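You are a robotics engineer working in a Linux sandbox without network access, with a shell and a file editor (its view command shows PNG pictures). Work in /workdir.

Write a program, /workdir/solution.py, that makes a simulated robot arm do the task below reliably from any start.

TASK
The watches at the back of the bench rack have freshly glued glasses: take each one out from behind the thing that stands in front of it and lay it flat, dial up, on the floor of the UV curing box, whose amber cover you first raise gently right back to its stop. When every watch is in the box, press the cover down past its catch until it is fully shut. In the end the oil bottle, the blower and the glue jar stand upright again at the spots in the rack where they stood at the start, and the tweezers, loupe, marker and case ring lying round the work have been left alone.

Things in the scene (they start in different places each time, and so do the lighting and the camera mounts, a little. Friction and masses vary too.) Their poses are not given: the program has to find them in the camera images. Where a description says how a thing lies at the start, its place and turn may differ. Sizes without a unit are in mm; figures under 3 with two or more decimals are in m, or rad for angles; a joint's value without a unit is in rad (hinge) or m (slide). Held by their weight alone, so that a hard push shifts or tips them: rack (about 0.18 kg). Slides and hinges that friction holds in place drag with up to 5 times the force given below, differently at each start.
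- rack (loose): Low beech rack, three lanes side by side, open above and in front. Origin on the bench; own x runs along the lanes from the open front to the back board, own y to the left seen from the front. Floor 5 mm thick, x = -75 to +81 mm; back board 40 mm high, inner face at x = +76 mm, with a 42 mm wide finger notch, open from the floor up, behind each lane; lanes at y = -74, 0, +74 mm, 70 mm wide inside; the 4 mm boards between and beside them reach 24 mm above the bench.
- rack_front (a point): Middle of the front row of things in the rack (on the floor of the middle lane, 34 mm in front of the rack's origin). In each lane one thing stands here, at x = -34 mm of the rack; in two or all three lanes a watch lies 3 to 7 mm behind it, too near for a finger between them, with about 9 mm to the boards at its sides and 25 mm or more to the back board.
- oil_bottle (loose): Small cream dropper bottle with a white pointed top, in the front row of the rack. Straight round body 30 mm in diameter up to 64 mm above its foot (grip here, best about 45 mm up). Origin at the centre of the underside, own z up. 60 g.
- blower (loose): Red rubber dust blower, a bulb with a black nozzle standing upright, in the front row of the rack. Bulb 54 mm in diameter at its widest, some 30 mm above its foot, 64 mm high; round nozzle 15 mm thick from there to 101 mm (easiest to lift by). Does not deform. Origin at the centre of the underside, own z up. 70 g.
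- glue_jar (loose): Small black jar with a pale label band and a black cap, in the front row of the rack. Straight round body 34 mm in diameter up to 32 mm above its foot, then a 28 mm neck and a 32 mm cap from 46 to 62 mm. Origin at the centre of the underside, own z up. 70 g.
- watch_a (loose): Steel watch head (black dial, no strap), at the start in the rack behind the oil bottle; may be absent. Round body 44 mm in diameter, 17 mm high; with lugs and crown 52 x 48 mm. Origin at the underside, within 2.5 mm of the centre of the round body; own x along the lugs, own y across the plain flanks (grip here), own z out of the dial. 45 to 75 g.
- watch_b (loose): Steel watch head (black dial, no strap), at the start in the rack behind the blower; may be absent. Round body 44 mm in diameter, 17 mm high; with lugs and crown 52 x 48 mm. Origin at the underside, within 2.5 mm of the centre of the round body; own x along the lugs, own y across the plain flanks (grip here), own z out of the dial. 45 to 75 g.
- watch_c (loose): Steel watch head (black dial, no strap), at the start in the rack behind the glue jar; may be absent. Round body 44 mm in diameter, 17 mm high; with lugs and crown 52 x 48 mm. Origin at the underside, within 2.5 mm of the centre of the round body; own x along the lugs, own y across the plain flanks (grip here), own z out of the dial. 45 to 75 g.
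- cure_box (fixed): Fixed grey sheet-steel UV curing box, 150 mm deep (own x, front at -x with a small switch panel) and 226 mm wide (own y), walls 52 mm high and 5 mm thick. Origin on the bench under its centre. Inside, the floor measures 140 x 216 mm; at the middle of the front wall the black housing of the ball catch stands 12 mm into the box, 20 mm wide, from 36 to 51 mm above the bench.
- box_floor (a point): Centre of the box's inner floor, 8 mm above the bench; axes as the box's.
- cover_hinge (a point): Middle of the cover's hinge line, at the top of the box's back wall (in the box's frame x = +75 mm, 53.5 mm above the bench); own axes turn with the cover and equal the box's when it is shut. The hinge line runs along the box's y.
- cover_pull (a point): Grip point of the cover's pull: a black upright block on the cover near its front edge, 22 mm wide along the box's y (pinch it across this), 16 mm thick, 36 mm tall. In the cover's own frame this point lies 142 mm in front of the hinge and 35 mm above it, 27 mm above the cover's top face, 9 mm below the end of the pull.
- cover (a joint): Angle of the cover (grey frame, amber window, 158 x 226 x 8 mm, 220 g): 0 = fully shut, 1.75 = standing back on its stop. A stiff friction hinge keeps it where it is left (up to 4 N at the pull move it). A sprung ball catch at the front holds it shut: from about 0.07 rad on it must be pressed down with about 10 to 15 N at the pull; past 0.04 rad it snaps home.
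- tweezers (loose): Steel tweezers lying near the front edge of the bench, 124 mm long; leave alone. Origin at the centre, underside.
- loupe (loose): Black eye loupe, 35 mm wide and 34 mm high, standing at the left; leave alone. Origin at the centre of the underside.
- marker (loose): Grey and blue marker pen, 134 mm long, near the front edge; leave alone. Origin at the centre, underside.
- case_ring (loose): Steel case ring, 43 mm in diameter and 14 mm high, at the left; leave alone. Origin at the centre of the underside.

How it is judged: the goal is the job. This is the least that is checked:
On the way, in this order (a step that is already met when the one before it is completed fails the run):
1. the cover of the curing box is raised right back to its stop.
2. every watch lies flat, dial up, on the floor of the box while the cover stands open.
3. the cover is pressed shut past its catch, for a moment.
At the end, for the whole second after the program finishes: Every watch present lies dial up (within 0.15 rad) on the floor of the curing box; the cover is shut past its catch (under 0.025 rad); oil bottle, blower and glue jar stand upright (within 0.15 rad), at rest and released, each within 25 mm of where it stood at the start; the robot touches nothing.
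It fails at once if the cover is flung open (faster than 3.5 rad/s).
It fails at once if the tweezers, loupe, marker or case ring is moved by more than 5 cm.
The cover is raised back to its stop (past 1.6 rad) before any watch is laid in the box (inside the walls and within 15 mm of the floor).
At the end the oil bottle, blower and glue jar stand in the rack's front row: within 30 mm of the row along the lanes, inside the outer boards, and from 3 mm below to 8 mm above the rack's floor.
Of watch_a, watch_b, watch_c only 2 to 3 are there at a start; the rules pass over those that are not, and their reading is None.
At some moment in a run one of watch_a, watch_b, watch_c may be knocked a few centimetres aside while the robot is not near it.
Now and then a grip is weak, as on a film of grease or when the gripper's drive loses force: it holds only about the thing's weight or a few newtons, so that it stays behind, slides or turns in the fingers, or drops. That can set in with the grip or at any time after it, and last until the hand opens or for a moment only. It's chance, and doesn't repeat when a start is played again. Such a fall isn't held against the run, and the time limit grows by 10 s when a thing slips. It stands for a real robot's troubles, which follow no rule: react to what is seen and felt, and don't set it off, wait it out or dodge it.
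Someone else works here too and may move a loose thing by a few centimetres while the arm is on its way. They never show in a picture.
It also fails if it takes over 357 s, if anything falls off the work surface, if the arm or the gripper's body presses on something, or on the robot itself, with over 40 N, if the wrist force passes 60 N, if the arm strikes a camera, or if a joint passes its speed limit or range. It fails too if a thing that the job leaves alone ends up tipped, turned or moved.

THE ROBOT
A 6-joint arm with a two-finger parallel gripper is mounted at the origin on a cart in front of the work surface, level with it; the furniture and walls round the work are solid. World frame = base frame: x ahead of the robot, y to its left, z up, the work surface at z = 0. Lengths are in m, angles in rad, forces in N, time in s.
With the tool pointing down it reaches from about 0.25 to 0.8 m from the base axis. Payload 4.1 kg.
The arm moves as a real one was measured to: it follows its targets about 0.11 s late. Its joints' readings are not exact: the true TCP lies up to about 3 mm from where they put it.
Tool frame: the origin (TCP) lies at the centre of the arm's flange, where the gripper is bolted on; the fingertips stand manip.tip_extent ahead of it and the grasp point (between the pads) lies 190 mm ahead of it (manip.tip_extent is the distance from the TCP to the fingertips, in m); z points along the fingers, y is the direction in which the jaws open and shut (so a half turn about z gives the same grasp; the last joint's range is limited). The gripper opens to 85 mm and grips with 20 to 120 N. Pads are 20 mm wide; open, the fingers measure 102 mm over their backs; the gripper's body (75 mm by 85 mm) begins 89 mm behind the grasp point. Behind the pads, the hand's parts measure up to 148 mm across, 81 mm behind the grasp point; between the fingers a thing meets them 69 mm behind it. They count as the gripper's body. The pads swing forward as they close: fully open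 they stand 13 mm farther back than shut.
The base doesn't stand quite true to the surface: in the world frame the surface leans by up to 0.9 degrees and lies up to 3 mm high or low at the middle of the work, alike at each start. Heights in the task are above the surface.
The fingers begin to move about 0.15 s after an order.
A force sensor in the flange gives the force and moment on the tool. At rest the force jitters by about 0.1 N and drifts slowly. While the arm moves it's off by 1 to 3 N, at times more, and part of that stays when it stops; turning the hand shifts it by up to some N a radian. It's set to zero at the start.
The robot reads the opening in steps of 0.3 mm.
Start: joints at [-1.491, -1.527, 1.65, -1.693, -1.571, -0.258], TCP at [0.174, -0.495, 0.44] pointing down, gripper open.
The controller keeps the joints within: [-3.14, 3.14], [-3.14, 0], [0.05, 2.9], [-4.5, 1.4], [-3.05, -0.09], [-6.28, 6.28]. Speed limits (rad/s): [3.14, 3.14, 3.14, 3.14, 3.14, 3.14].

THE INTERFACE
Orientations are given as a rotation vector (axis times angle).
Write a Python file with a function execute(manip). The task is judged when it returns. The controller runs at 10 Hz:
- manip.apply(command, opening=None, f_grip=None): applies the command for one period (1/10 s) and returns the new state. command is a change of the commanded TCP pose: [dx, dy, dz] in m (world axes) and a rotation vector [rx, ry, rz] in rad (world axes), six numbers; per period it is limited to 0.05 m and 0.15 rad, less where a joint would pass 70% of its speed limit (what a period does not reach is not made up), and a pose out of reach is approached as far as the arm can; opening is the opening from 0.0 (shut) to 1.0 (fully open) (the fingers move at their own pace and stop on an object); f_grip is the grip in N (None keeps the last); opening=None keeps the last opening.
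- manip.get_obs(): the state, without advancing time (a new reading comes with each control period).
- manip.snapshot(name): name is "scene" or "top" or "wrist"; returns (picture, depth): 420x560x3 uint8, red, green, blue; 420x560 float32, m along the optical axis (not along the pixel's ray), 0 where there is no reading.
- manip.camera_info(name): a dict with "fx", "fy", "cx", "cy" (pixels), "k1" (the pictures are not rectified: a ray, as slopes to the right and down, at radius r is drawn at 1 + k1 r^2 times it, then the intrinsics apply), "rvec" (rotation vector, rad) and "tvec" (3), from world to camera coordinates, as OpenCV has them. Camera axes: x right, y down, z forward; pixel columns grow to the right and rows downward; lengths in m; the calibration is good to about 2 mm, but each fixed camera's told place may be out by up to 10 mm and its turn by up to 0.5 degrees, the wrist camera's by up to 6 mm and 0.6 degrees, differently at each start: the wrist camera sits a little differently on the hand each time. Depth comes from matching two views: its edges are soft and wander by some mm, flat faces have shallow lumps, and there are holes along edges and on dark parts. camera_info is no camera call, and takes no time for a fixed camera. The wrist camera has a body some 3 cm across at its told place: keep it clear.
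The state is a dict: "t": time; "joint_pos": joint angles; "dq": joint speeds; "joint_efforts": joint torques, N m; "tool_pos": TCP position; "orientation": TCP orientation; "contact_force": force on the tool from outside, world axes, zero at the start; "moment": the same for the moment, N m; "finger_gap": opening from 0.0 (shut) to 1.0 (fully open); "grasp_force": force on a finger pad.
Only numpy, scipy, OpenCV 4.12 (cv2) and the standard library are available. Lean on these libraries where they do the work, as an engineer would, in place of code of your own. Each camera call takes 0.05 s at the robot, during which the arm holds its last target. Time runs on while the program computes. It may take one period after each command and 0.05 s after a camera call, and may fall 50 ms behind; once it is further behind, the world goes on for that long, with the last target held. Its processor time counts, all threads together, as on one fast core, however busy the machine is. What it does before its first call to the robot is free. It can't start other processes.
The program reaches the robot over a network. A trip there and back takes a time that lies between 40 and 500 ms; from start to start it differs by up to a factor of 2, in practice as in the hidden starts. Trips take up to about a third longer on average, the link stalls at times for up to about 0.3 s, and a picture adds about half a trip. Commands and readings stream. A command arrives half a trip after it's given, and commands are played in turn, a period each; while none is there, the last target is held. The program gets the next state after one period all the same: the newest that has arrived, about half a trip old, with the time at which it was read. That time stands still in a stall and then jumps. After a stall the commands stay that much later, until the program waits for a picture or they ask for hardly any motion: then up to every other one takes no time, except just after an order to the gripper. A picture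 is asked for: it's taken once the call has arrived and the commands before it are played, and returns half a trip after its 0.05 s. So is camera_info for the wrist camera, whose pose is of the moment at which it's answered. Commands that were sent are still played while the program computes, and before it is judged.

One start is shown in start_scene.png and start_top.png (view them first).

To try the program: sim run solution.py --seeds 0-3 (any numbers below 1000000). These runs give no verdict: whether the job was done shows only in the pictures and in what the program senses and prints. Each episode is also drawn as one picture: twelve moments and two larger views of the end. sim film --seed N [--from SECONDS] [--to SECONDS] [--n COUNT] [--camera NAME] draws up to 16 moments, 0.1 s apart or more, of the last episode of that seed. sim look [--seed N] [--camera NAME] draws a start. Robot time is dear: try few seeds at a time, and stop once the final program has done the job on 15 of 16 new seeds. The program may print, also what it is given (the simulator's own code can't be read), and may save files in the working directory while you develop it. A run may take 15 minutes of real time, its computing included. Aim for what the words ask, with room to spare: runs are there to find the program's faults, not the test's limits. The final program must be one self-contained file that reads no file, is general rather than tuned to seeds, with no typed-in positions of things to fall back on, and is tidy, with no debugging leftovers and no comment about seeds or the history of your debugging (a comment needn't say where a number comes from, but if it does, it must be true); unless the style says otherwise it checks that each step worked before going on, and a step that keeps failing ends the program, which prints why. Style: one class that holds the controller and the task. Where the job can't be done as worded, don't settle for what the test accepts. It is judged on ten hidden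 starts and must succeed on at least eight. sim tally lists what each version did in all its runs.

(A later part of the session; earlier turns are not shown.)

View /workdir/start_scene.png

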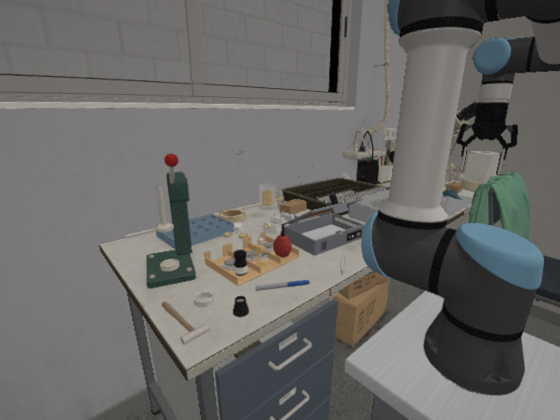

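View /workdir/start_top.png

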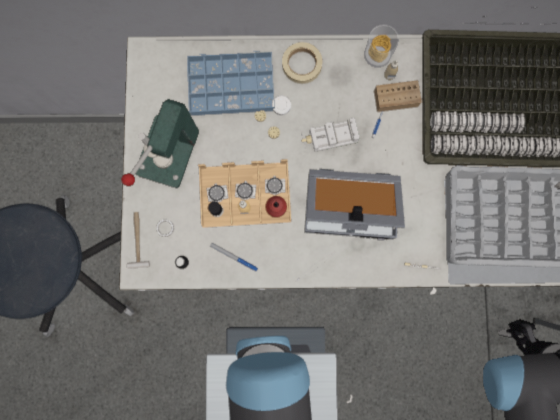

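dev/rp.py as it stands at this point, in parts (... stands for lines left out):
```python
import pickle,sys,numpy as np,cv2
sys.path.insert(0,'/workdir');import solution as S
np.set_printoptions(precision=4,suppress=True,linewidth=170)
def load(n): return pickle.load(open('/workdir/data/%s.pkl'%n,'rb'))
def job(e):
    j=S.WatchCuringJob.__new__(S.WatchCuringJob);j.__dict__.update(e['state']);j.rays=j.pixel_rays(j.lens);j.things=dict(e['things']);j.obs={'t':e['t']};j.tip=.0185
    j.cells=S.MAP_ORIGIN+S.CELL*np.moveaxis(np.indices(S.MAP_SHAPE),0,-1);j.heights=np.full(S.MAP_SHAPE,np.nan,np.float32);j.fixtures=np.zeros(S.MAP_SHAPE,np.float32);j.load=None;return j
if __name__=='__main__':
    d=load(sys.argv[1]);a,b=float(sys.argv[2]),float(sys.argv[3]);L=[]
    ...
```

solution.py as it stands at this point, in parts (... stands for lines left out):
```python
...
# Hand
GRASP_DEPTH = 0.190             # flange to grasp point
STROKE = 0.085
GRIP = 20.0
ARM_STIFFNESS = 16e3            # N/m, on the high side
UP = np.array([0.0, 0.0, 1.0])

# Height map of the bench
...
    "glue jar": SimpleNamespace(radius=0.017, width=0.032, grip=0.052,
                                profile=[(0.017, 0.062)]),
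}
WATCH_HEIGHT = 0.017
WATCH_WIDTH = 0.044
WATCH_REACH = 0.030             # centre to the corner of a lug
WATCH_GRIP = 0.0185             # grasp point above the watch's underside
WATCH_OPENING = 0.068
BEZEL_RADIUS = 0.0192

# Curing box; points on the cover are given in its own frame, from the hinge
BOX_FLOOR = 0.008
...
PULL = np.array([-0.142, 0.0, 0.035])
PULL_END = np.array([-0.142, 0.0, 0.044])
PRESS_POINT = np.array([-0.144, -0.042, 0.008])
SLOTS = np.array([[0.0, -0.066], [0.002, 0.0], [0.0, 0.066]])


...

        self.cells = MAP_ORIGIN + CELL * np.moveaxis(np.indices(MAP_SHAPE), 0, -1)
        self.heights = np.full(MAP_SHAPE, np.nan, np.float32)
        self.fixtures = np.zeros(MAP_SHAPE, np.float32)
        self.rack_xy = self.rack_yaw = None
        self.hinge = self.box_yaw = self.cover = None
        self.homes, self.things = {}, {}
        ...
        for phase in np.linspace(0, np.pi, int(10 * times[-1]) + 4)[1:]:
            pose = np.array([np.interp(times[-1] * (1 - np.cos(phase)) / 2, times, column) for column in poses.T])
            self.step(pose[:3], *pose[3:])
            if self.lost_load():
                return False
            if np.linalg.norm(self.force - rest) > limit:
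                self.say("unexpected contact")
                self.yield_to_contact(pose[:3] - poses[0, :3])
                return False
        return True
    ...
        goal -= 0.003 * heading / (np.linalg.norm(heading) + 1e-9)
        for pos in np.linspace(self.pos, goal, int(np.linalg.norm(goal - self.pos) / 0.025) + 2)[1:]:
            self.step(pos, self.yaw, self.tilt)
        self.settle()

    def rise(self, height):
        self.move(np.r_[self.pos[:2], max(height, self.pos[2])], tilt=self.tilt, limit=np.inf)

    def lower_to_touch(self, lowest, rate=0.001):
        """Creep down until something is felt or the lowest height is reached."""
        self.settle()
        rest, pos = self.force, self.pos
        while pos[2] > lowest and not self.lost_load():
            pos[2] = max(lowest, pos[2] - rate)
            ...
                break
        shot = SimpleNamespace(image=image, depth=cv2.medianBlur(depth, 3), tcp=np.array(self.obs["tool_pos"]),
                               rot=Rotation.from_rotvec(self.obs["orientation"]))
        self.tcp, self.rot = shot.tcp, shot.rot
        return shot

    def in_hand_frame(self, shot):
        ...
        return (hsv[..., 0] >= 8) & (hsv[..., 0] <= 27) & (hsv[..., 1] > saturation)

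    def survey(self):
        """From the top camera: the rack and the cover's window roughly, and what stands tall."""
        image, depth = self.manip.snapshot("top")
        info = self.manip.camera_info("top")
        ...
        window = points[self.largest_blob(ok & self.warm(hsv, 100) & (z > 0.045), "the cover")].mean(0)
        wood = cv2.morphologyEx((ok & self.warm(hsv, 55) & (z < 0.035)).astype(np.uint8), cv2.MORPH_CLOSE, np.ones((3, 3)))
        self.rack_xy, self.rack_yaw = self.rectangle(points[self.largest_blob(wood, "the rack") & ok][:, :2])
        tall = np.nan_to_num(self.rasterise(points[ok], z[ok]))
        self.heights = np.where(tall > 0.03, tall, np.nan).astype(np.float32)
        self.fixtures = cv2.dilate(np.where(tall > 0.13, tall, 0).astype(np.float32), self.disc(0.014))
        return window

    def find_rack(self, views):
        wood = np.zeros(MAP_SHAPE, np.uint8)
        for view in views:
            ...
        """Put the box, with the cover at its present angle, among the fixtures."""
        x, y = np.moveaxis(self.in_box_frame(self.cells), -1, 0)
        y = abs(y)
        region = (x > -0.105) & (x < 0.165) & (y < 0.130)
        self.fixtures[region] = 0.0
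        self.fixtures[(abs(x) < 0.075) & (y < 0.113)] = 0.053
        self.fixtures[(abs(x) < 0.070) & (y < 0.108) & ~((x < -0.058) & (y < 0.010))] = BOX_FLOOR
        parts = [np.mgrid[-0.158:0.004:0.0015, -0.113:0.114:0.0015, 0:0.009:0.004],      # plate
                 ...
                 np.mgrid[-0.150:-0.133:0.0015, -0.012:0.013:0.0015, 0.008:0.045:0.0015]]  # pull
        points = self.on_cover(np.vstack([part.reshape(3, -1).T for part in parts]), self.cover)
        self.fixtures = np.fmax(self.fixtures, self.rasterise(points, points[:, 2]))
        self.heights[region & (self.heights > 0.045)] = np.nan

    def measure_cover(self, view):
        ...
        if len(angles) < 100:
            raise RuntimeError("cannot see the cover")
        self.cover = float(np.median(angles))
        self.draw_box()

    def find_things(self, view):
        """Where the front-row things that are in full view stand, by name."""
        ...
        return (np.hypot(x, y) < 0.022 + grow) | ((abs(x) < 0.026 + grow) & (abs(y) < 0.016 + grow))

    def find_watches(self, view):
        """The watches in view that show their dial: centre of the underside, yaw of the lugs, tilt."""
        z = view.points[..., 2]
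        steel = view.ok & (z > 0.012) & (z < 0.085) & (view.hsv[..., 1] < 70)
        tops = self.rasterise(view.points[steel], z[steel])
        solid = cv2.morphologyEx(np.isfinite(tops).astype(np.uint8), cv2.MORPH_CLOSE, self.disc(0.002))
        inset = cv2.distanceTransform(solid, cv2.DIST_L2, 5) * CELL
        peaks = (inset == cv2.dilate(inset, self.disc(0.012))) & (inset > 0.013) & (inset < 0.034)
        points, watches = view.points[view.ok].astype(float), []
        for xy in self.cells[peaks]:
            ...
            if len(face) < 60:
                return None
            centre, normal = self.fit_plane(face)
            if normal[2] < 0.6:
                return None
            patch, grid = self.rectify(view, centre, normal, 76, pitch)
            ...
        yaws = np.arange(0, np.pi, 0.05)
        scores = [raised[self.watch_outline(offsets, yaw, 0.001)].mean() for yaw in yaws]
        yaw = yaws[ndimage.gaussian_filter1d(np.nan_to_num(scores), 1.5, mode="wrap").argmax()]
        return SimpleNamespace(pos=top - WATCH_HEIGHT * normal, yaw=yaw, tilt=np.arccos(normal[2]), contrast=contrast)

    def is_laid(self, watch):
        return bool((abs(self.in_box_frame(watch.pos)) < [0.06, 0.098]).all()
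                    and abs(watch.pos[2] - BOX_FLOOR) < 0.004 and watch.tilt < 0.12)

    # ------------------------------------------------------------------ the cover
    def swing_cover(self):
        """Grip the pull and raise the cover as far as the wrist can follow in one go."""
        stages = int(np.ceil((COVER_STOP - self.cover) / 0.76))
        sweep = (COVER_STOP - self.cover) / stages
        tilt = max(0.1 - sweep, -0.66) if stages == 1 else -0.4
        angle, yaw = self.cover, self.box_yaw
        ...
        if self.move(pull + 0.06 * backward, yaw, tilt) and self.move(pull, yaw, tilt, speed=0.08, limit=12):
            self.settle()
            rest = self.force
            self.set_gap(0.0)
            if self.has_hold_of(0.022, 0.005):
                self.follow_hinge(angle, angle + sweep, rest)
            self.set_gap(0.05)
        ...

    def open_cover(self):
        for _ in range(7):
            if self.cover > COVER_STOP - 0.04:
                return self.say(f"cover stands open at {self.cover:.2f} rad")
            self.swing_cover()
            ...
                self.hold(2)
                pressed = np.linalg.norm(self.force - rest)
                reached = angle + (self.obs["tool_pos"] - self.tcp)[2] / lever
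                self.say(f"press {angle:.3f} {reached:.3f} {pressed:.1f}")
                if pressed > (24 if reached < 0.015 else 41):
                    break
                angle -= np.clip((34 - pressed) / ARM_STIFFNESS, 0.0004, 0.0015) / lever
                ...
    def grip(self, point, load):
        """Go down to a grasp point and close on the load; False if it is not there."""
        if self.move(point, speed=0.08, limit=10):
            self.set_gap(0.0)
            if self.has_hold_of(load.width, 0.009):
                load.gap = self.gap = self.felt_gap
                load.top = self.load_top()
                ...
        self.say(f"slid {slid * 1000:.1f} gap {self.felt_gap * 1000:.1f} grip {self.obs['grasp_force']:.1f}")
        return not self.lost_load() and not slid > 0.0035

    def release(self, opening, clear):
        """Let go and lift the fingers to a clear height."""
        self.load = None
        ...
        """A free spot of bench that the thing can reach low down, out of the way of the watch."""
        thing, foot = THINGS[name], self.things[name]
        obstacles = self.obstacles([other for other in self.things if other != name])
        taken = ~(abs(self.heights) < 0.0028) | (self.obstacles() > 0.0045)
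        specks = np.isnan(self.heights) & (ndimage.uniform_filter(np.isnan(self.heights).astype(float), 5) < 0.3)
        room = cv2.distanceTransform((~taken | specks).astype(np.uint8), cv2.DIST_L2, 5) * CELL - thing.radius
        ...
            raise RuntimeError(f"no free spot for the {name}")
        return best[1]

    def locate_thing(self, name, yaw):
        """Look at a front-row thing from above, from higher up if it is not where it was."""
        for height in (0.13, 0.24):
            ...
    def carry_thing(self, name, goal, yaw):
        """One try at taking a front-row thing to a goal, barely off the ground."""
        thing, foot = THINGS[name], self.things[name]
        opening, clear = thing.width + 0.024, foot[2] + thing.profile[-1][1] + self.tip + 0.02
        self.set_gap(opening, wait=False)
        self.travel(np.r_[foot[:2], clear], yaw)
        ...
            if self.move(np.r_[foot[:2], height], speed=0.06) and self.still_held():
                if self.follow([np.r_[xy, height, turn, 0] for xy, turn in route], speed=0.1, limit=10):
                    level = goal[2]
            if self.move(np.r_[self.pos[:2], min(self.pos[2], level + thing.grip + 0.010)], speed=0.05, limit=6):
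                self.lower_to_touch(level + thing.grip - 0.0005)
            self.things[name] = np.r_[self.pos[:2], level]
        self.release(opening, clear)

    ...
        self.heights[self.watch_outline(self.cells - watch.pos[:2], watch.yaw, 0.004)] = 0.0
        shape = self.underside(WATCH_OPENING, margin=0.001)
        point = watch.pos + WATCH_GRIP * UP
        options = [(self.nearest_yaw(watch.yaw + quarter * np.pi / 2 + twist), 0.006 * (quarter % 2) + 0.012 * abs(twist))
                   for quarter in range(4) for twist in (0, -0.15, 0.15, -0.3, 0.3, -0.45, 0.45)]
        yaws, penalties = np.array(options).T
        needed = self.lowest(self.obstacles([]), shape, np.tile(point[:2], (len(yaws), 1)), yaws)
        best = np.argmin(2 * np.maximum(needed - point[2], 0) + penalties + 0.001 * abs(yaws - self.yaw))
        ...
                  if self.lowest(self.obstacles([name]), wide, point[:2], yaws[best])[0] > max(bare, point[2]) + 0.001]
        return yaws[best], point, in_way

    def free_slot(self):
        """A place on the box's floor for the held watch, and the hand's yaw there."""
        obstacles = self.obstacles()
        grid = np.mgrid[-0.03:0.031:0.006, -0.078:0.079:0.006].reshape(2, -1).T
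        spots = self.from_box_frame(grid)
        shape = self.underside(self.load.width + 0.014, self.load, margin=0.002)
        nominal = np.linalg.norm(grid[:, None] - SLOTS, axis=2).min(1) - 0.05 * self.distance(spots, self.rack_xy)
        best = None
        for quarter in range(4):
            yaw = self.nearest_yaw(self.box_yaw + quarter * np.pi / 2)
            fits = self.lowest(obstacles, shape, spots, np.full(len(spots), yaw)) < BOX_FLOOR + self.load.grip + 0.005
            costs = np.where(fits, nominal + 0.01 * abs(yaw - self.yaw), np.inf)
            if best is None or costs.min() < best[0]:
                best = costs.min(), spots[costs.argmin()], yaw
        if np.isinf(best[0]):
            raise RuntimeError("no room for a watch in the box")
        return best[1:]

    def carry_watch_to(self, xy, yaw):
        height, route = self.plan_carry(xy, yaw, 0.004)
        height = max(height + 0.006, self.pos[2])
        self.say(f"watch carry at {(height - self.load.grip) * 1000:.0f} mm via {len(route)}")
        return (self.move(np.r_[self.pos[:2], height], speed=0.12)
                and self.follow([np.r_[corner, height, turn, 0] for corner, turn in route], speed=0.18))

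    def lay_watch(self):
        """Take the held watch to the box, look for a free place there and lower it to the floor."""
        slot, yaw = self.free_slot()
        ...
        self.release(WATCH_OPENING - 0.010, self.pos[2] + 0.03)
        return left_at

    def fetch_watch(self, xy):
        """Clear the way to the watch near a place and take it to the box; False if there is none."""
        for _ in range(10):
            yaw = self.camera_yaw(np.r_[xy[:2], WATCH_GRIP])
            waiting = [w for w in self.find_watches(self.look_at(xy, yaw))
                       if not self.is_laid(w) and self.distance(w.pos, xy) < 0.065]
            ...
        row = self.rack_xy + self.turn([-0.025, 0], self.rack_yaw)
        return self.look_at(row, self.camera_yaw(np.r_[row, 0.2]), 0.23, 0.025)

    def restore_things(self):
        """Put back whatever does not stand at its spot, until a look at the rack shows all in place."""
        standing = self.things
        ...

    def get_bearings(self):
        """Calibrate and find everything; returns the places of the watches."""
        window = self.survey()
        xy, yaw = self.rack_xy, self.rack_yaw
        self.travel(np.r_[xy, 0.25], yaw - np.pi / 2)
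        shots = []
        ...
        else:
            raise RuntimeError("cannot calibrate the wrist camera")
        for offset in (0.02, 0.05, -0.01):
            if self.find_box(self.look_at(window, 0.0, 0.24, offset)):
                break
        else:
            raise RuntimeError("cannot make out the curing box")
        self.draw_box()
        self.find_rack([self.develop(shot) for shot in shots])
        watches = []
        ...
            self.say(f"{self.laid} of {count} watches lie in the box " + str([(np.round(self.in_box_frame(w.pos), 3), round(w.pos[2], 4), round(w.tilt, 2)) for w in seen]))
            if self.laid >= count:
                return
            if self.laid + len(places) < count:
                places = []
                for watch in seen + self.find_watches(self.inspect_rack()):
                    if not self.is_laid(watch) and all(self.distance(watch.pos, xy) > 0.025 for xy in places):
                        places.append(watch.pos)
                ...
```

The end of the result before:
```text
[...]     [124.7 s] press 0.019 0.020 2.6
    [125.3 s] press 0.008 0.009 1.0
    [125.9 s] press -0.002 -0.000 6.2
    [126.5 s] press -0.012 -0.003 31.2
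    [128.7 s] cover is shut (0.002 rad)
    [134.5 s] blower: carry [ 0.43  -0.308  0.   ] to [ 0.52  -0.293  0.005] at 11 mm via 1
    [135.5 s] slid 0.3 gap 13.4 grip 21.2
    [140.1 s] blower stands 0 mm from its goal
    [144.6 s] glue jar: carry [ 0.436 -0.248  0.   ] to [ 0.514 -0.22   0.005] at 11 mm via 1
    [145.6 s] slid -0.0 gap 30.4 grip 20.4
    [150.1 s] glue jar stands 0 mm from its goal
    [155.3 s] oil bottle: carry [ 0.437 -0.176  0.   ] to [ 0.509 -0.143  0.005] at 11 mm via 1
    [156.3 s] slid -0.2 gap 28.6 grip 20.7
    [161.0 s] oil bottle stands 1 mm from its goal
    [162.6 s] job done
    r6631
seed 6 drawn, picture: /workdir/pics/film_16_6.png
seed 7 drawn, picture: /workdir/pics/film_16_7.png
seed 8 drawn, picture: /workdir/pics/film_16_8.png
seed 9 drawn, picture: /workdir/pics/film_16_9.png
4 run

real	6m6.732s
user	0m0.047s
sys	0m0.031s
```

View /workdir/pics/film_16_7.png

```bash
cd /workdir; sim tally; ls -la data; sim film --seed 7 --from 100 --to 133 --n 16 --camera top
```

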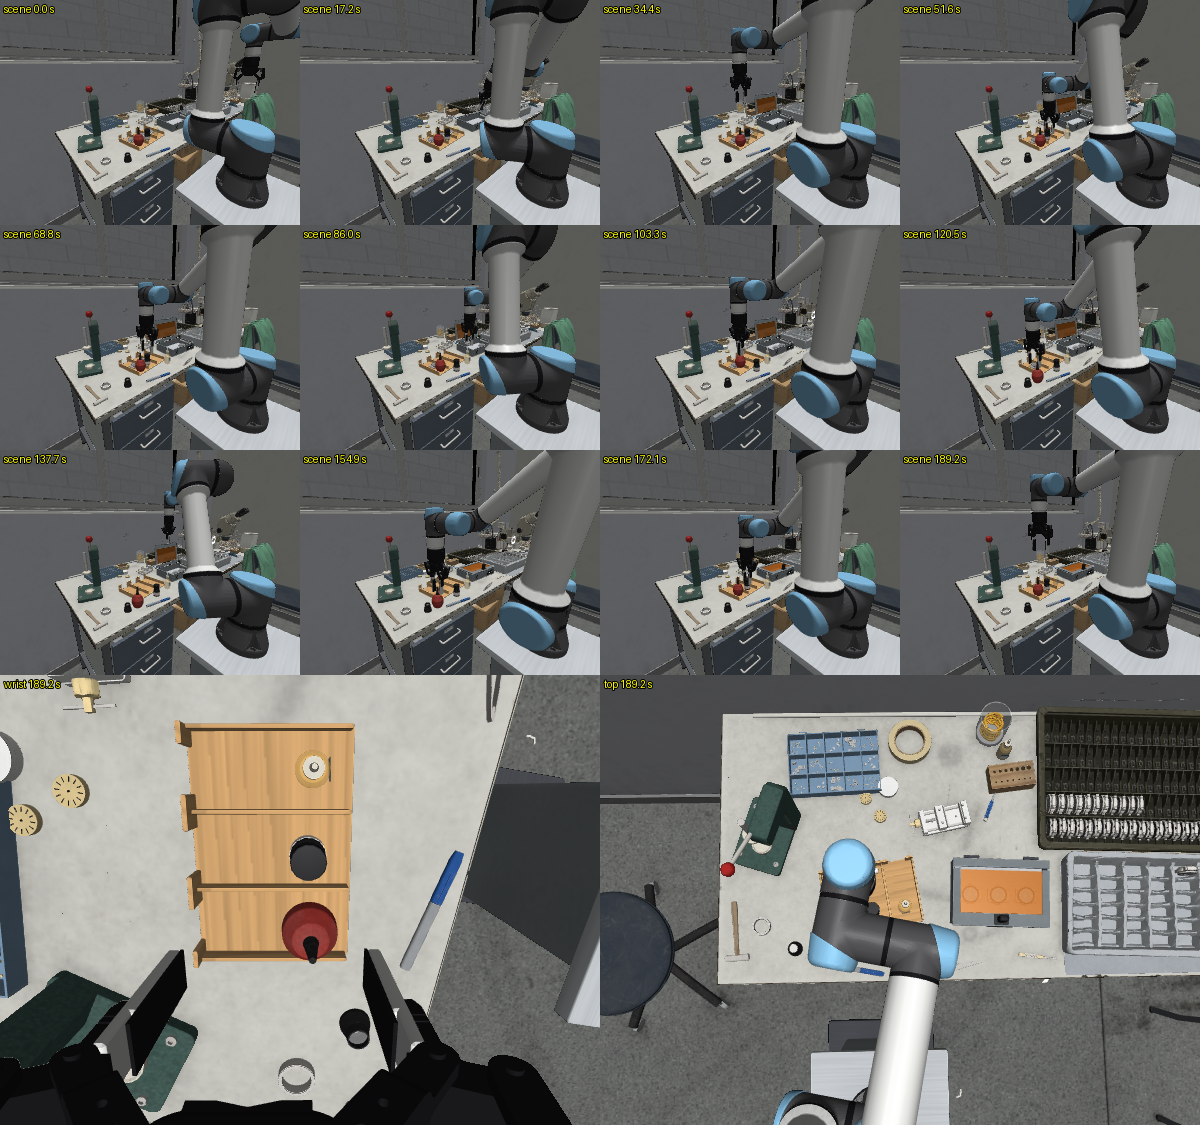

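```text
version 1, dev/probe.py: 1 runs, on seeds 0; peak wrist force 0 N, highest fall 0 mm, largest shift of a thing to be left alone 0 mm
version 2, dev/probe.py: 3 runs, on seeds 1,6,8; peak wrist force 2 N, highest fall 0 mm, largest shift of a thing to be left alone 0 mm
version 3, dev/exp1.py: 2 runs, on seeds 2-3; peak wrist force 2 N, highest fall 0 mm, largest shift of a thing to be left alone 0 mm
version 4, dev/exp1.py: 1 runs, on seeds 2; peak wrist force 42 N, highest fall 0 mm, largest shift of a thing to be left alone 1 mm
version 5, dev/dbg.py: 5 runs, on seeds 2,5-8; peak wrist force 60 N, highest fall 0 mm, largest shift of a thing to be left alone 73 mm
version 6, dev/dbg.py: 4 runs, on seeds 6-9; peak wrist force 36 N, highest fall 0 mm, largest shift of a thing to be left alone 3 mm
The program as it stands hasn't run.
total 427464
drwxr-xr-x 2 agent agent     4096 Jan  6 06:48 .
drwxr-xr-x 5 agent agent     4096 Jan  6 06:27 ..
-rw-r--r-- 1 agent agent  4940841 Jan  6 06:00 p0.pkl
-rw-r--r-- 1 agent agent 13177714 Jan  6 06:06 p1.pkl
-rw-r--r-- 1 agent agent 13177714 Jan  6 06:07 p2.pkl
-rw-r--r-- 1 agent agent 13177714 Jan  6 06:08 p3.pkl
-rw-r--r-- 1 agent agent 11530585 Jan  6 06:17 p4.pkl
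-rw-r--r-- 1 agent agent 11530585 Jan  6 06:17 p5.pkl
-rw-r--r-- 1 agent agent 14824938 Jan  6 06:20 p6.pkl
-rw-r--r-- 1 agent agent 60660138 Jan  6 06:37 r5910.pkl
-rw-r--r-- 1 agent agent 67108864 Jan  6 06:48 r5912.pkl
-rw-r--r-- 1 agent agent 65635953 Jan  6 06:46 r6345.pkl
-rw-r--r-- 1 agent agent 27690144 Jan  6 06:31 r6407.pkl
-rw-r--r-- 1 agent agent 67108864 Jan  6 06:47 r6516.pkl
-rw-r--r-- 1 agent agent 67108864 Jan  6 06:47 r6631.pkl
picture: /workdir/pics/part_1_7.png
```

```bash
cd /workdir; rm data/r5912.pkl data/r6516.pkl data/r6631.pkl; python3 - <<'E'
s=open('solution.py').read()
def rep(a,b):
    global s
    assert s.count(a)==1,a
    s=s.replace(a,b)
def between(a,b,new):
    global s
    i=s.index(a);j=s.index(b,i);s=s[:i]+new+s[j:]
# top-camera layer
rep("""        self.fixtures = np.zeros(MAP_SHAPE, np.float32)
""","""        self.scenery = self.fixtures = np.zeros(MAP_SHAPE, np.float32)
""")
between("        tall = np.nan_to_num(self.rasterise(points[ok]","    def find_rack",'''        tall = points[ok & (z > 0.03)]
        self.heights = self.rasterise(tall, tall[:, 2])
        return window, tall

    def draw_scenery(self, tall, shift):
        """Keep what the top camera saw standing tall, other than the box, as a lasting obstacle."""
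        tall = tall + shift
        tall = tall[(tall[:, 2] > 0.12) & (abs(self.in_box_frame(tall)) > [0.11, 0.135]).any(1)]
        self.scenery = cv2.dilate(np.nan_to_num(self.rasterise(tall, tall[:, 2])), self.disc(0.010))

''')
rep('''"""From the top camera: the rack and the cover's window roughly, and what stands tall."""''','''"""Find the rack roughly from the top camera; returns the cover's window and all tall points."""''')
rep("""        region = (x > -0.105) & (x < 0.165) & (y < 0.130)
        self.fixtures[region] = 0.0
""","""        self.fixtures = self.scenery.copy()
""")
rep("self.heights[region & (self.heights > 0.045)] = np.nan","self.heights[(x > -0.105) & (x < 0.165) & (y < 0.135) & (self.heights > 0.045)] = np.nan")
rep("        window = self.survey()\n","        window, tall = self.survey()\n")
rep("""            if self.find_box(self.look_at(window, 0.0, 0.24, offset)):
                break
""","""            view = self.look_at(window, 0.0, 0.24, offset)
            if self.find_box(view):
                break
""")
rep("""        self.draw_box()
        self.find_rack""","""        self.draw_scenery(tall, self.find_window(view)[1] - window)
        self.draw_box()
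        self.find_rack""")
rep("""        self.tcp, self.rot = shot.tcp, shot.rot
""","""        if np.linalg.norm(shot.tcp - self.tcp) > 0.001 or (shot.rot * self.rot.inv()).magnitude() > 0.005:
            self.tcp, self.rot = shot.tcp, shot.rot         # the controller cut a command short
""")
# cover
rep("sweep = (COVER_STOP - self.cover) / stages","sweep = (COVER_STOP + 0.01 - self.cover) / stages       # a little over, to seat it on the stop")
rep("""            self.set_gap(0.0)
            if self.has_hold_of(0.022""","""            self.set_gap(0.0, grip=PULL_GRIP)
            if self.has_hold_of(0.022""")
rep("GRIP = 20.0\n","GRIP = 20.0\nPULL_GRIP = 30.0\n")
rep("COVER_STOP - 0.04:","COVER_STOP - 0.03:")
rep("""                self.say(f"press {angle:.3f} {reached:.3f} {pressed:.1f}")\n""","")
# parking
between("        taken = ~(abs(self.heights)","    def locate_thing",'''        unseen = np.isnan(self.heights)
        speck = unseen & (ndimage.uniform_filter(unseen.astype(float), 5) < 0.3)
        bare = (speck | (abs(self.heights) < 0.0028)) & (self.obstacles() < 0.0045)
        bare &= (abs(self.in_box_frame(self.cells)) > [0.095, 0.118]).any(-1)
        room = ndimage.distance_transform_edt(bare) * CELL - thing.radius
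        inland = ndimage.distance_transform_edt(~(self.heights < -0.01)) * CELL - thing.radius
        free = (room > 0.006) & (inland > 0.015) & (self.distance(self.cells, watch) > 0.115)
        spots, room = self.cells[::3, ::3][free[::3, ::3]], room[::3, ::3][free[::3, ::3]]
        releasing = self.underside(thing.width + THING_PLAY, margin=0.006)
        fits = self.lowest(obstacles, releasing, spots, np.full(len(spots), yaw)) < thing.grip - 0.004
        if not fits.any():
            raise RuntimeError(f"no free spot for the {name}")
        spots, costs = spots[fits], (self.distance(spots, foot) + 4 * np.maximum(0.014 - room, 0))[fits]
        carrying = self.underside(thing.width, thing)
        best = min(np.argsort(costs)[:160:2], key=lambda i: costs[i] + 3 * self.lowest_along(
            obstacles, carrying, [foot[:2], spots[i]], [yaw, yaw]))
        return np.r_[spots[best], 0.0]

''')
rep("opening, clear = thing.width + 0.024,","opening, clear = thing.width + THING_PLAY,")
rep("WATCH_HEIGHT = 0.017\n","THING_PLAY = 0.024              # how much wider than a thing the fingers open\nWATCH_HEIGHT = 0.017\n")
rep("""            if self.move(np.r_[self.pos[:2], min(self.pos[2], level + thing.grip + 0.010)], speed=0.05, limit=6):
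                self.lower_to_touch(level + thing.grip - 0.0005)
""","""            self.set_down(level)
""")
rep("""    def release(self, opening""",'''    def set_down(self, level):
        """Lower the load onto a surface, feeling for it early in case the load has slid."""
        height = level + self.load.grip
        self.move(np.r_[self.pos[:2], min(self.pos[2], height + 0.011)], speed=0.06, limit=7)
        self.lower_to_touch(height - 0.0005)

    def release(self, opening''')
rep("self.has_hold_of(load.width, 0.009)","self.has_hold_of(load.width, 0.012)")
rep("WATCH_WIDTH = 0.044","WATCH_WIDTH = 0.051             # between the flanks (44 mm) and across the lugs' corners")
rep("WATCH_GRIP = 0.0185             # grasp point above the watch's underside","WATCH_GRIP = 0.010              # grasp point above the watch's centre")
# watch record: centre of the body
rep("""        return SimpleNamespace(pos=top - WATCH_HEIGHT * normal, yaw=yaw, tilt=np.arccos(normal[2]), contrast=contrast)
""","""        return SimpleNamespace(pos=top - WATCH_HEIGHT / 2 * normal, yaw=yaw, tilt=np.arccos(normal[2]),
                               downhill=np.arctan2(normal[1], normal[0]))
""")
rep("show their dial: centre of the underside, yaw of the lugs, tilt.","show their dial: centre, yaw of the lugs, tilt and its direction.")
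rep("abs(watch.pos[2] - BOX_FLOOR) < 0.004 and watch.tilt < 0.12","abs(watch.pos[2] - WATCH_HEIGHT / 2 - BOX_FLOOR) < 0.004 and watch.tilt < 0.09")
rep("(inset > 0.013)","(inset > 0.009)")
rep("if normal[2] < 0.6:","if normal[2] < 0.4:")
between("        options = [(self.nearest_yaw(watch.yaw","        yaws, penalties",'''        if watch.tilt < 0.2:
            ways = [(watch.yaw + quarter * np.pi / 2, 0.006 * (quarter % 2)) for quarter in range(4)]
        else:       # a leaning watch can only be pinched along its level diameter
            ways = [(watch.downhill, 0.0), (watch.downhill + np.pi, 0.0)]
        options = [(self.nearest_yaw(yaw + twist), penalty + 0.012 * abs(twist))
                   for yaw, penalty in ways for twist in (0, -0.15, 0.15, -0.3, 0.3, -0.45, 0.45)]
''')
between("    def free_slot","    def carry_watch_to",'''    def free_slot(self):
        """A place on the box's floor for the held watch, and the hand's yaw there."""
        obstacles = self.obstacles()
        grid = np.mgrid[-0.03:0.031:0.006, -0.078:0.079:0.006].reshape(2, -1).T
        spots = self.from_box_frame(grid)
        shape = self.underside(self.load.gap + WATCH_PLAY, self.load, margin=0.002)
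        nominal = np.linalg.norm(grid[:, None] - SLOTS, axis=2).min(1)
        choices = []
        for quarter in range(4):
            yaw = self.nearest_yaw(self.box_yaw + quarter * np.pi / 2)
            fits = self.lowest(obstacles, shape, spots, np.full(len(spots), yaw)) < BOX_FLOOR + self.load.grip + 0.005
            # The box is filled towards the camera's side, from where the next place can be seen.
            costs = nominal + 0.1 * self.turn(grid, self.box_yaw - yaw)[:, 0] + 0.02 * abs(yaw - self.yaw)
            choices += [(costs[i], i, yaw) for i in np.flatnonzero(fits)]
        if not choices:
            raise RuntimeError("no room for a watch in the box")
        _, best, yaw = min(choices)
        return spots[best], yaw

''')
rep("WATCH_OPENING = 0.068\n","WATCH_OPENING = 0.068\nWATCH_PLAY = 0.014              # how much the fingers open to let a watch go\n")
rep("SLOTS = np.array([[0.0, -0.066], [0.002, 0.0], [0.0, 0.066]])","SLOTS = np.array([[0.0, -0.066], [0.0, 0.0], [0.0, 0.066]])")
between("    def lay_watch","    def fetch_watch",'''    def bring_to_slot(self):
        """Take the held watch to above a place in the box that is seen to be free."""
        slot, yaw = self.free_slot()
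        if self.laid:
            lookout = np.clip(self.in_box_frame(slot - self.turn([0.06, 0], yaw)), [-0.03, -0.072], [0.0, 0.072])
            if not self.carry_watch_to(self.from_box_frame(lookout), yaw):
                return False
            self.observe()
            slot, yaw = self.free_slot()
        return self.carry_watch_to(slot, yaw)

    def carry_watch(self, watch, point):
        """One try at taking a watch from under the hand to the box; returns where it was left."""
        below = WATCH_HEIGHT / 2 * np.cos(watch.tilt) + 0.026 * np.sin(watch.tilt) * (watch.tilt > 0.09)
        load = SimpleNamespace(radius=WATCH_REACH, grip=point[2] - watch.pos[2] + below, width=WATCH_WIDTH)
        opening = WATCH_OPENING
        if self.grip(point, load):
            opening = load.gap + WATCH_PLAY
            if self.move(point + 0.008 * UP, speed=0.06) and self.still_held() and self.bring_to_slot():
                self.set_down(BOX_FLOOR)
            else:
                self.say("the watch has slipped")
                self.lower_to_touch(point[2])
        left_at = self.pos + self.obs["tool_pos"] - self.tcp
        self.release(opening, self.pos[2] + 0.03)
        return left_at

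''')
rep("""        self.settle()
        rest, pos = self.force, self.pos
""","""        if self.lost_load():
            return
        self.settle()
        rest, pos = self.force, self.pos
""")
rep("np.r_[xy[:2], WATCH_GRIP])","np.r_[xy[:2], 0.024])")
rep("""            if self.laid + len(places) < count:
                places = []
                for watch in seen + self.find_watches(self.inspect_rack()):
                    if not self.is_laid(watch) and all(self.distance(watch.pos, xy) > 0.025 for xy in places):
                        places.append(watch.pos)
                if not places:
                    raise RuntimeError("a watch is nowhere to be seen dial up")
""","""            if self.laid + len(places) < count:
                places = self.search_watches(seen, count - self.laid)
""")
rep("""    def restore_things""",'''    def search_watches(self, seen, missing):
        """Look over the rack and the bench round it until the watches not yet laid are found."""
        between = (self.rack_xy + self.from_box_frame([0, 0])) / 2
        places = [w.pos for w in seen if not self.is_laid(w)]
        for xy in (self.rack_xy, between, between - [0.08, 0], self.rack_xy + [0.05, 0]):
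            if len(places) >= missing:
                break
            for watch in self.find_watches(self.look_at(xy, self.camera_yaw(np.r_[xy, 0.2]), 0.21, 0.04)):
                if not self.is_laid(watch) and all(self.distance(watch.pos, place) > 0.025 for place in places):
                    places.append(watch.pos)
        if not places:
            raise RuntimeError("a watch is nowhere to be seen dial up")
        return places

    def restore_things''')
open('solution.py','w').write(s)
E
cat > dev/dbg_body.py <<'E'
exec(open('/workdir/solution.py').read())
import pickle,os,traceback,zlib
def run_dbg(manip,drops=()):
    shots=[];log=[];drops=list(drops);st={'k':0,'armed':True}
    class P:
        def __getattr__(s,a): return getattr(manip,a)
        def apply(s,c,**kw):
            if drops and job.load is not None and job.load.radius==WATCH_REACH and st['k']==0 and job.pos[2]>.06 and st['armed']:
                y=job.in_box_frame(job.pos)[1]*np.sign(job.in_box_frame(job.rack_xy)[1])
                if y<drops[0]: st['k']=4;job.say('INJECT %.3f'%drops.pop(0));kw=dict(opening=.6);st['armed']=False
            elif st['k']:
                st['k']-=1
                if st['k']==0: kw=dict(opening=0.)
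            return manip.apply(c,**kw)
    class J(WatchCuringJob):
        def snapshot(s):
            sh=super().snapshot()
            shots.append(dict(t=s.obs['t'],shot=sh,state={k:getattr(s,k) for k in ('mount_rot','mount_pos','bench_rot','bench_z','lens','hinge','box_yaw','cover','rack_xy','rack_yaw','gap','yaw')},things=dict(s.things),who=[f.name for f in traceback.extract_stack()[-4:-1]]));return sh
        def rec(s): log.append(np.r_[s.obs['t'],s.pos,s.yaw,s.tilt,s.force,s.felt_gap,s.obs['grasp_force'],s.obs['tool_pos']-s.tcp])
        def step(s,*a): super().step(*a);s.rec()
        def hold(s,n):
            for _ in range(n): super().hold(1);s.rec()
        def inspect_box(s): st['armed']=True;return super().inspect_box()
        def shut_cover(s):
            if quick: raise RuntimeError('test over')
            super().shut_cover()
    quick=bool(drops)
    job=J(P())
    try: job.run()
    except BaseException as e: job.say('stopped: '+traceback.format_exc()[-400:])
    name='r%04d'%(int(job.hinge[0]*1e4) if job.hinge is not None else 0);print(name)
    for k in range(0,len(shots),30): pickle.dump(shots[k:k+30],open('/workdir/data/%s_%d.pkl'%(name,k//30),'wb'))
    pickle.dump(dict(n=len(shots),log=np.array(log),heights=job.heights,fix=job.fixtures),open('/workdir/data/%s.pkl'%name,'wb'))
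E
cat > dev/dbg.py <<'E'
exec(open('/workdir/dev/dbg_body.py').read())
def execute(manip): run_dbg(manip)
E
cat > dev/drop.py <<'E'
exec(open('/workdir/dev/dbg_body.py').read())
def execute(manip):
    r=np.random.default_rng(int(manip.camera_info('top')['fx']*1000))
    run_dbg(manip,[r.uniform(.06,.10),r.uniform(.17,.25),r.uniform(.11,.17)])
E
python3 - <<'E'
s=open('/workdir/dev/rp.py').read()
s=s.replace("def load(n): return pickle.load(open('/workdir/data/%s.pkl'%n,'rb'))","""def load(n):
    d=pickle.load(open('/workdir/data/%s.pkl'%n,'rb'))
    if 'n' in d: d['shots']=sum([pickle.load(open('/workdir/data/%s_%d.pkl'%(n,k//30),'rb')) for k in range(0,d['n'],30)],[])
    return d""").replace("j.fixtures=np","j.scenery=j.fixtures=np")
open('/workdir/dev/rp.py','w').write(s)
E
time sim run dev/drop.py --seeds 10-13 | grep -v -e slid -e 'carry \['
```

```text
seed 10: ran (123.12 s, 5.91 s of it while the program computed)
  peaks (forces smoothed over 0.04 s; joint_speed as a share of its limit): {'wrist_N': 14.15, 'joint_speed': 0.44}; upsets: ['watch_b knocked at 16.8 s']
  printed:
    [ 10.3 s] wrist camera corrected by [ 3.7  3.8 -3.1] mm on 129 features
    [ 13.3 s] 3 watches in the rack, cover at 0.65 rad
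    [ 13.3 s] hinge [ 0.5569 -0.2567  0.0538] yaw -0.036 rack [0.559 0.001] -0.203
    [ 31.6 s] cover stands open at 1.76 rad
    [ 34.5 s] watch at [ 0.5508 -0.0732  0.0141] yaw 1.40 tilt 0.01 grasp 1.40 z 0.0241 ['oil bottle']
    [ 48.0 s] watch at [ 0.5509 -0.0734  0.014 ] yaw 1.40 tilt 0.00 grasp 1.40 z 0.0240 []
    [ 54.5 s] watch carry at 59 mm via 2
    [ 56.3 s] INJECT 0.086
    [ 57.2 s] the watch has slipped
    [ 59.9 s] 1 of 3 watches lie in the box [(array([-0.014,  0.038]), np.float64(0.0169), np.float64(0.01))]
    [ 62.5 s] watch at [ 0.6165 -0.0127  0.014 ] yaw 1.15 tilt 0.02 grasp 1.15 z 0.0240 []
    [ 67.8 s] the watch has slipped
    [ 71.5 s] watch at [ 0.6165 -0.0126  0.014 ] yaw 1.20 tilt 0.01 grasp 1.20 z 0.0240 []
    [ 76.5 s] watch carry at 132 mm via 2
    [ 78.4 s] INJECT 0.200
    [ 79.4 s] the watch has slipped
    [ 81.8 s] 1 of 3 watches lie in the box [(array([-0.014,  0.038]), np.float64(0.0169), np.float64(0.01))]
    [ 90.6 s] watch at [0.582  0.073  0.0141] yaw 1.25 tilt 0.00 grasp 1.25 z 0.0241 ['glue jar']
    [102.9 s] watch at [0.582  0.0732 0.0141] yaw 1.30 tilt 0.01 grasp 1.30 z 0.0241 []
    [108.3 s] watch carry at 112 mm via 2
    [111.0 s] INJECT 0.115
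    [111.9 s] the watch has slipped
    [114.4 s] 1 of 3 watches lie in the box [(array([-0.015,  0.037]), np.float64(0.0168), np.float64(0.01))]
    [121.5 s] stopped: Traceback (most recent call last):
      File "<string>", line 29, in run_dbg
      File "<string>", line 1071, in run
      File "<string>", line 1065, in load_box
      File "<string>", line 993, in search_watches
    RuntimeError: a watch is nowhere to be seen dial up
    
    r5568
seed 11: ran (128.89 s, 5.69 s of it while the program computed)
  peaks (forces smoothed over 0.04 s; joint_speed as a share of its limit): {'wrist_N': 19.17, 'joint_speed': 0.55}; upsets: ['watch_c knocked at 24.0 s']
  printed:
    [  9.5 s] wrist camera corrected by [ 5.2 -2.  -2.9] mm on 112 features
    [ 12.7 s] 3 watches in the rack, cover at 0.32 rad
    [ 12.7 s] hinge [0.6546 0.0713 0.0536] yaw -0.002 rack [ 0.561 -0.218] 0.269
    [ 33.2 s] cover stands open at 1.76 rad
    [ 36.4 s] watch at [ 0.5567 -0.1417  0.0141] yaw 2.00 tilt 0.01 grasp -1.14 z 0.0241 ['blower']
    [ 49.0 s] watch at [ 0.5567 -0.1417  0.0141] yaw 2.00 tilt 0.01 grasp -1.14 z 0.0241 []
    [ 54.2 s] watch carry at 59 mm via 1
    [ 55.7 s] INJECT 0.086
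    [ 56.6 s] the watch has slipped
    [ 59.8 s] 1 of 3 watches lie in the box [(array([-0.008, -0.019]), np.float64(0.0169), np.float64(0.02))]
    [ 62.4 s] watch at [ 0.5637 -0.2102  0.0141] yaw 1.75 tilt 0.01 grasp -1.39 z 0.0241 ['oil bottle']
    [ 75.4 s] watch at [ 0.5634 -0.2106  0.0141] yaw 1.75 tilt 0.01 grasp -1.39 z 0.0241 []
    [ 80.5 s] watch carry at 59 mm via 1
    [ 82.1 s] INJECT 0.200
    [ 83.0 s] the watch has slipped
    [ 86.2 s] 1 of 3 watches lie in the box [(array([-0.011, -0.138]), np.float64(0.0088), np.float64(0.02)), (array([-0.008, -0.019]), np.float64(0.0169), np.float64(0.01))]
    [ 90.6 s] watch at [ 0.5687 -0.0669  0.0091] yaw 1.75 tilt 0.01 grasp -1.54 z 0.0191 []
    [ 95.8 s] watch carry at 59 mm via 1
    [ 97.0 s] INJECT 0.115
    [ 97.9 s] the watch has slipped
    [101.1 s] 1 of 3 watches lie in the box [(array([-0.009, -0.066]), np.float64(0.0225), np.float64(0.28)), (array([-0.008, -0.019]), np.float64(0.0169), np.float64(0.0))]
    [105.7 s] watch at [0.5703 0.0051 0.0226] yaw 1.70 tilt 0.27 grasp -1.25 z 0.0326 []
    [110.9 s] watch carry at 52 mm via 2
    [113.5 s] watch carry at 52 mm via 1
    [119.5 s] 2 of 3 watches lie in the box [(array([-0.008, -0.019]), np.float64(0.017), np.float64(0.02)), (array([0.001, 0.067]), np.float64(0.0172), np.float64(0.02))]
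    [122.5 s] watch at [ 0.6359 -0.2747  0.0141] yaw 1.80 tilt 0.00 grasp -1.34 z 0.0241 []
    [127.4 s] stopped: Traceback (most recent call last):
      File "<string>", line 29, in run_dbg
      File "<string>", line 1071, in run
      File "<string>", line 1057, in load_box
      File "<string>", line 966, in fetch_watch
      File "<string>", line 937, in carry_watch
      File "<string>", line 921, in bring_to_slot
      File "<string>", line 908, in free_slot
    RuntimeError: no room for a watch in the box
    
    r6545
seed 12: ran (112.1 s, 5.12 s of it while the program computed)
  peaks (forces smoothed over 0.04 s; joint_speed as a share of its limit): {'wrist_N': 31.15, 'joint_speed': 0.5}; upsets: ['watch_a knocked at 15.7 s']
  printed:
    [  9.5 s] wrist camera corrected by [-1.7  0.6  3.5] mm on 97 features
    [ 12.8 s] 3 watches in the rack, cover at 0.49 rad
    [ 12.8 s] hinge [ 0.5727 -0.2924  0.0538] yaw 0.008 rack [ 0.51  -0.023] 0.040
    [ 31.4 s] cover stands open at 1.76 rad
    [ 34.7 s] watch at [ 0.5241 -0.0969  0.014 ] yaw 1.45 tilt 0.01 grasp -1.69 z 0.0240 ['glue jar']
    [ 47.6 s] watch at [ 0.5241 -0.0966  0.0141] yaw 1.45 tilt 0.01 grasp -1.69 z 0.0241 []
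    [ 53.0 s] watch carry at 59 mm via 2
    [ 54.6 s] INJECT 0.086
    [ 58.8 s] 1 of 3 watches lie in the box [(array([0.011, 0.084]), np.float64(0.0171), np.float64(0.02)), (array([0.036, 0.272]), np.float64(0.0137), np.float64(0.02))]
    [ 61.5 s] watch at [ 0.5311 -0.0193  0.014 ] yaw 1.50 tilt 0.00 grasp -1.64 z 0.0240 ['blower']
    [ 73.5 s] watch at [ 0.531  -0.0195  0.0141] yaw 1.50 tilt 0.00 grasp -1.64 z 0.0241 []
    [ 78.4 s] watch carry at 59 mm via 1
    [ 79.7 s] INJECT 0.200
    [ 80.6 s] the watch has slipped
    [ 83.5 s] 1 of 3 watches lie in the box [(array([0.011, 0.084]), np.float64(0.017), np.float64(0.03))]
    [ 92.2 s] watch at [0.5681 0.0558 0.014 ] yaw 1.85 tilt 0.00 grasp -1.29 z 0.0240 []
    [ 96.8 s] watch carry at 59 mm via 2
    [ 99.0 s] INJECT 0.115
    [100.3 s] watch carry at 59 mm via 1
    [100.5 s] the watch has slipped
    [103.4 s] 2 of 3 watches lie in the box [(array([-0.044,  0.065]), np.float64(0.0169), np.float64(0.01)), (array([0.011, 0.084]), np.float64(0.017), np.float64(0.02))]
    [110.4 s] stopped: Traceback (most recent call last):
      File "<string>", line 29, in run_dbg
      File "<string>", line 1071, in run
      File "<string>", line 1065, in load_box
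      File "<string>", line 993, in search_watches
    RuntimeError: a watch is nowhere to be seen dial up
    
    r5726
seed 13: ran (121.87 s, 5.08 s of it while the program computed)
  peaks (forces smoothed over 0.04 s; joint_speed as a share of its limit): {'wrist_N': 13.01, 'joint_speed': 0.54}; upsets: ['watch_a knocked at 52.8 s']
  printed:
    [ 10.1 s] wrist camera corrected by [ 0.6 -3.2  0.6] mm on 98 features
    [ 13.3 s] 2 watches in the rack, cover at 0.59 rad
    [ 13.3 s] hinge [ 0.6322 -0.225   0.0548] yaw 0.063 rack [0.553 0.051] 0.203
    [ 31.1 s] cover stands open at 1.76 rad
    [ 34.3 s] watch at [0.5665 0.0559 0.0142] yaw 1.75 tilt 0.01 grasp -1.39 z 0.0242 ['blower']
    [ 45.9 s] watch at [0.5661 0.0558 0.014 ] yaw 1.75 tilt 0.01 grasp -1.39 z 0.0240 []
    [ 51.0 s] watch carry at 73 mm via 1
    [ 53.1 s] INJECT 0.086
    [ 57.1 s] 1 of 2 watches lie in the box [(array([-0.007,  0.081]), np.float64(0.0172), np.float64(0.03))]
    [ 60.2 s] watch at [0.5459 0.1389 0.014 ] yaw 1.85 tilt 0.03 grasp -1.29 z 0.0240 ['oil bottle']
    [ 74.3 s] watch at [0.5464 0.1395 0.0142] yaw 1.80 tilt 0.04 grasp -1.34 z 0.0242 []
    [ 80.6 s] watch carry at 73 mm via 1
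    [ 82.5 s] INJECT 0.200
    [ 84.0 s] watch carry at 72 mm via 1
    [ 84.1 s] the watch has slipped
    [ 87.0 s] 1 of 2 watches lie in the box [(array([-0.003,  0.139]), np.float64(0.0092), np.float64(0.01)), (array([-0.007,  0.082]), np.float64(0.0172), np.float64(0.02))]
    [ 89.2 s] watch at [ 0.5456 -0.0903  0.0092] yaw 1.55 tilt 0.00 grasp -1.59 z 0.0192 []
    [ 94.1 s] watch carry at 59 mm via 1
    [ 95.1 s] INJECT 0.115
    [ 96.3 s] watch carry at 59 mm via 1
    [ 96.5 s] the watch has slipped
    [ 99.4 s] 0 of 2 watches lie in the box [(array([-0.001,  0.073]), np.float64(0.0347), np.float64(0.01))]
    [108.2 s] watch at [ 0.5515 -0.1565  0.0346] yaw 1.55 tilt 0.00 grasp -1.59 z 0.0446 []
    [112.9 s] watch carry at 59 mm via 1
    [120.3 s] 2 of 2 watches lie in the box [(array([-0.007,  0.081]), np.float64(0.0173), np.float64(0.02)), (array([-0.005, -0.065]), np.float64(0.0173), np.float64(0.02))]
    [120.3 s] stopped: Traceback (most recent call last):
      File "<string>", line 29, in run_dbg
      File "<string>", line 1072, in run
      File "<string>", line 25, in shut_cover
    RuntimeError: test over
    
    r6321
seed 10 drawn, picture: /workdir/pics/film_20_10.png
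seed 11 drawn, picture: /workdir/pics/film_20_11.png
seed 12 drawn, picture: /workdir/pics/film_20_12.png
seed 13 drawn, picture: /workdir/pics/film_20_13.png
4 run

real	4m58.126s
user	0m0.044s
sys	0m0.017s
```

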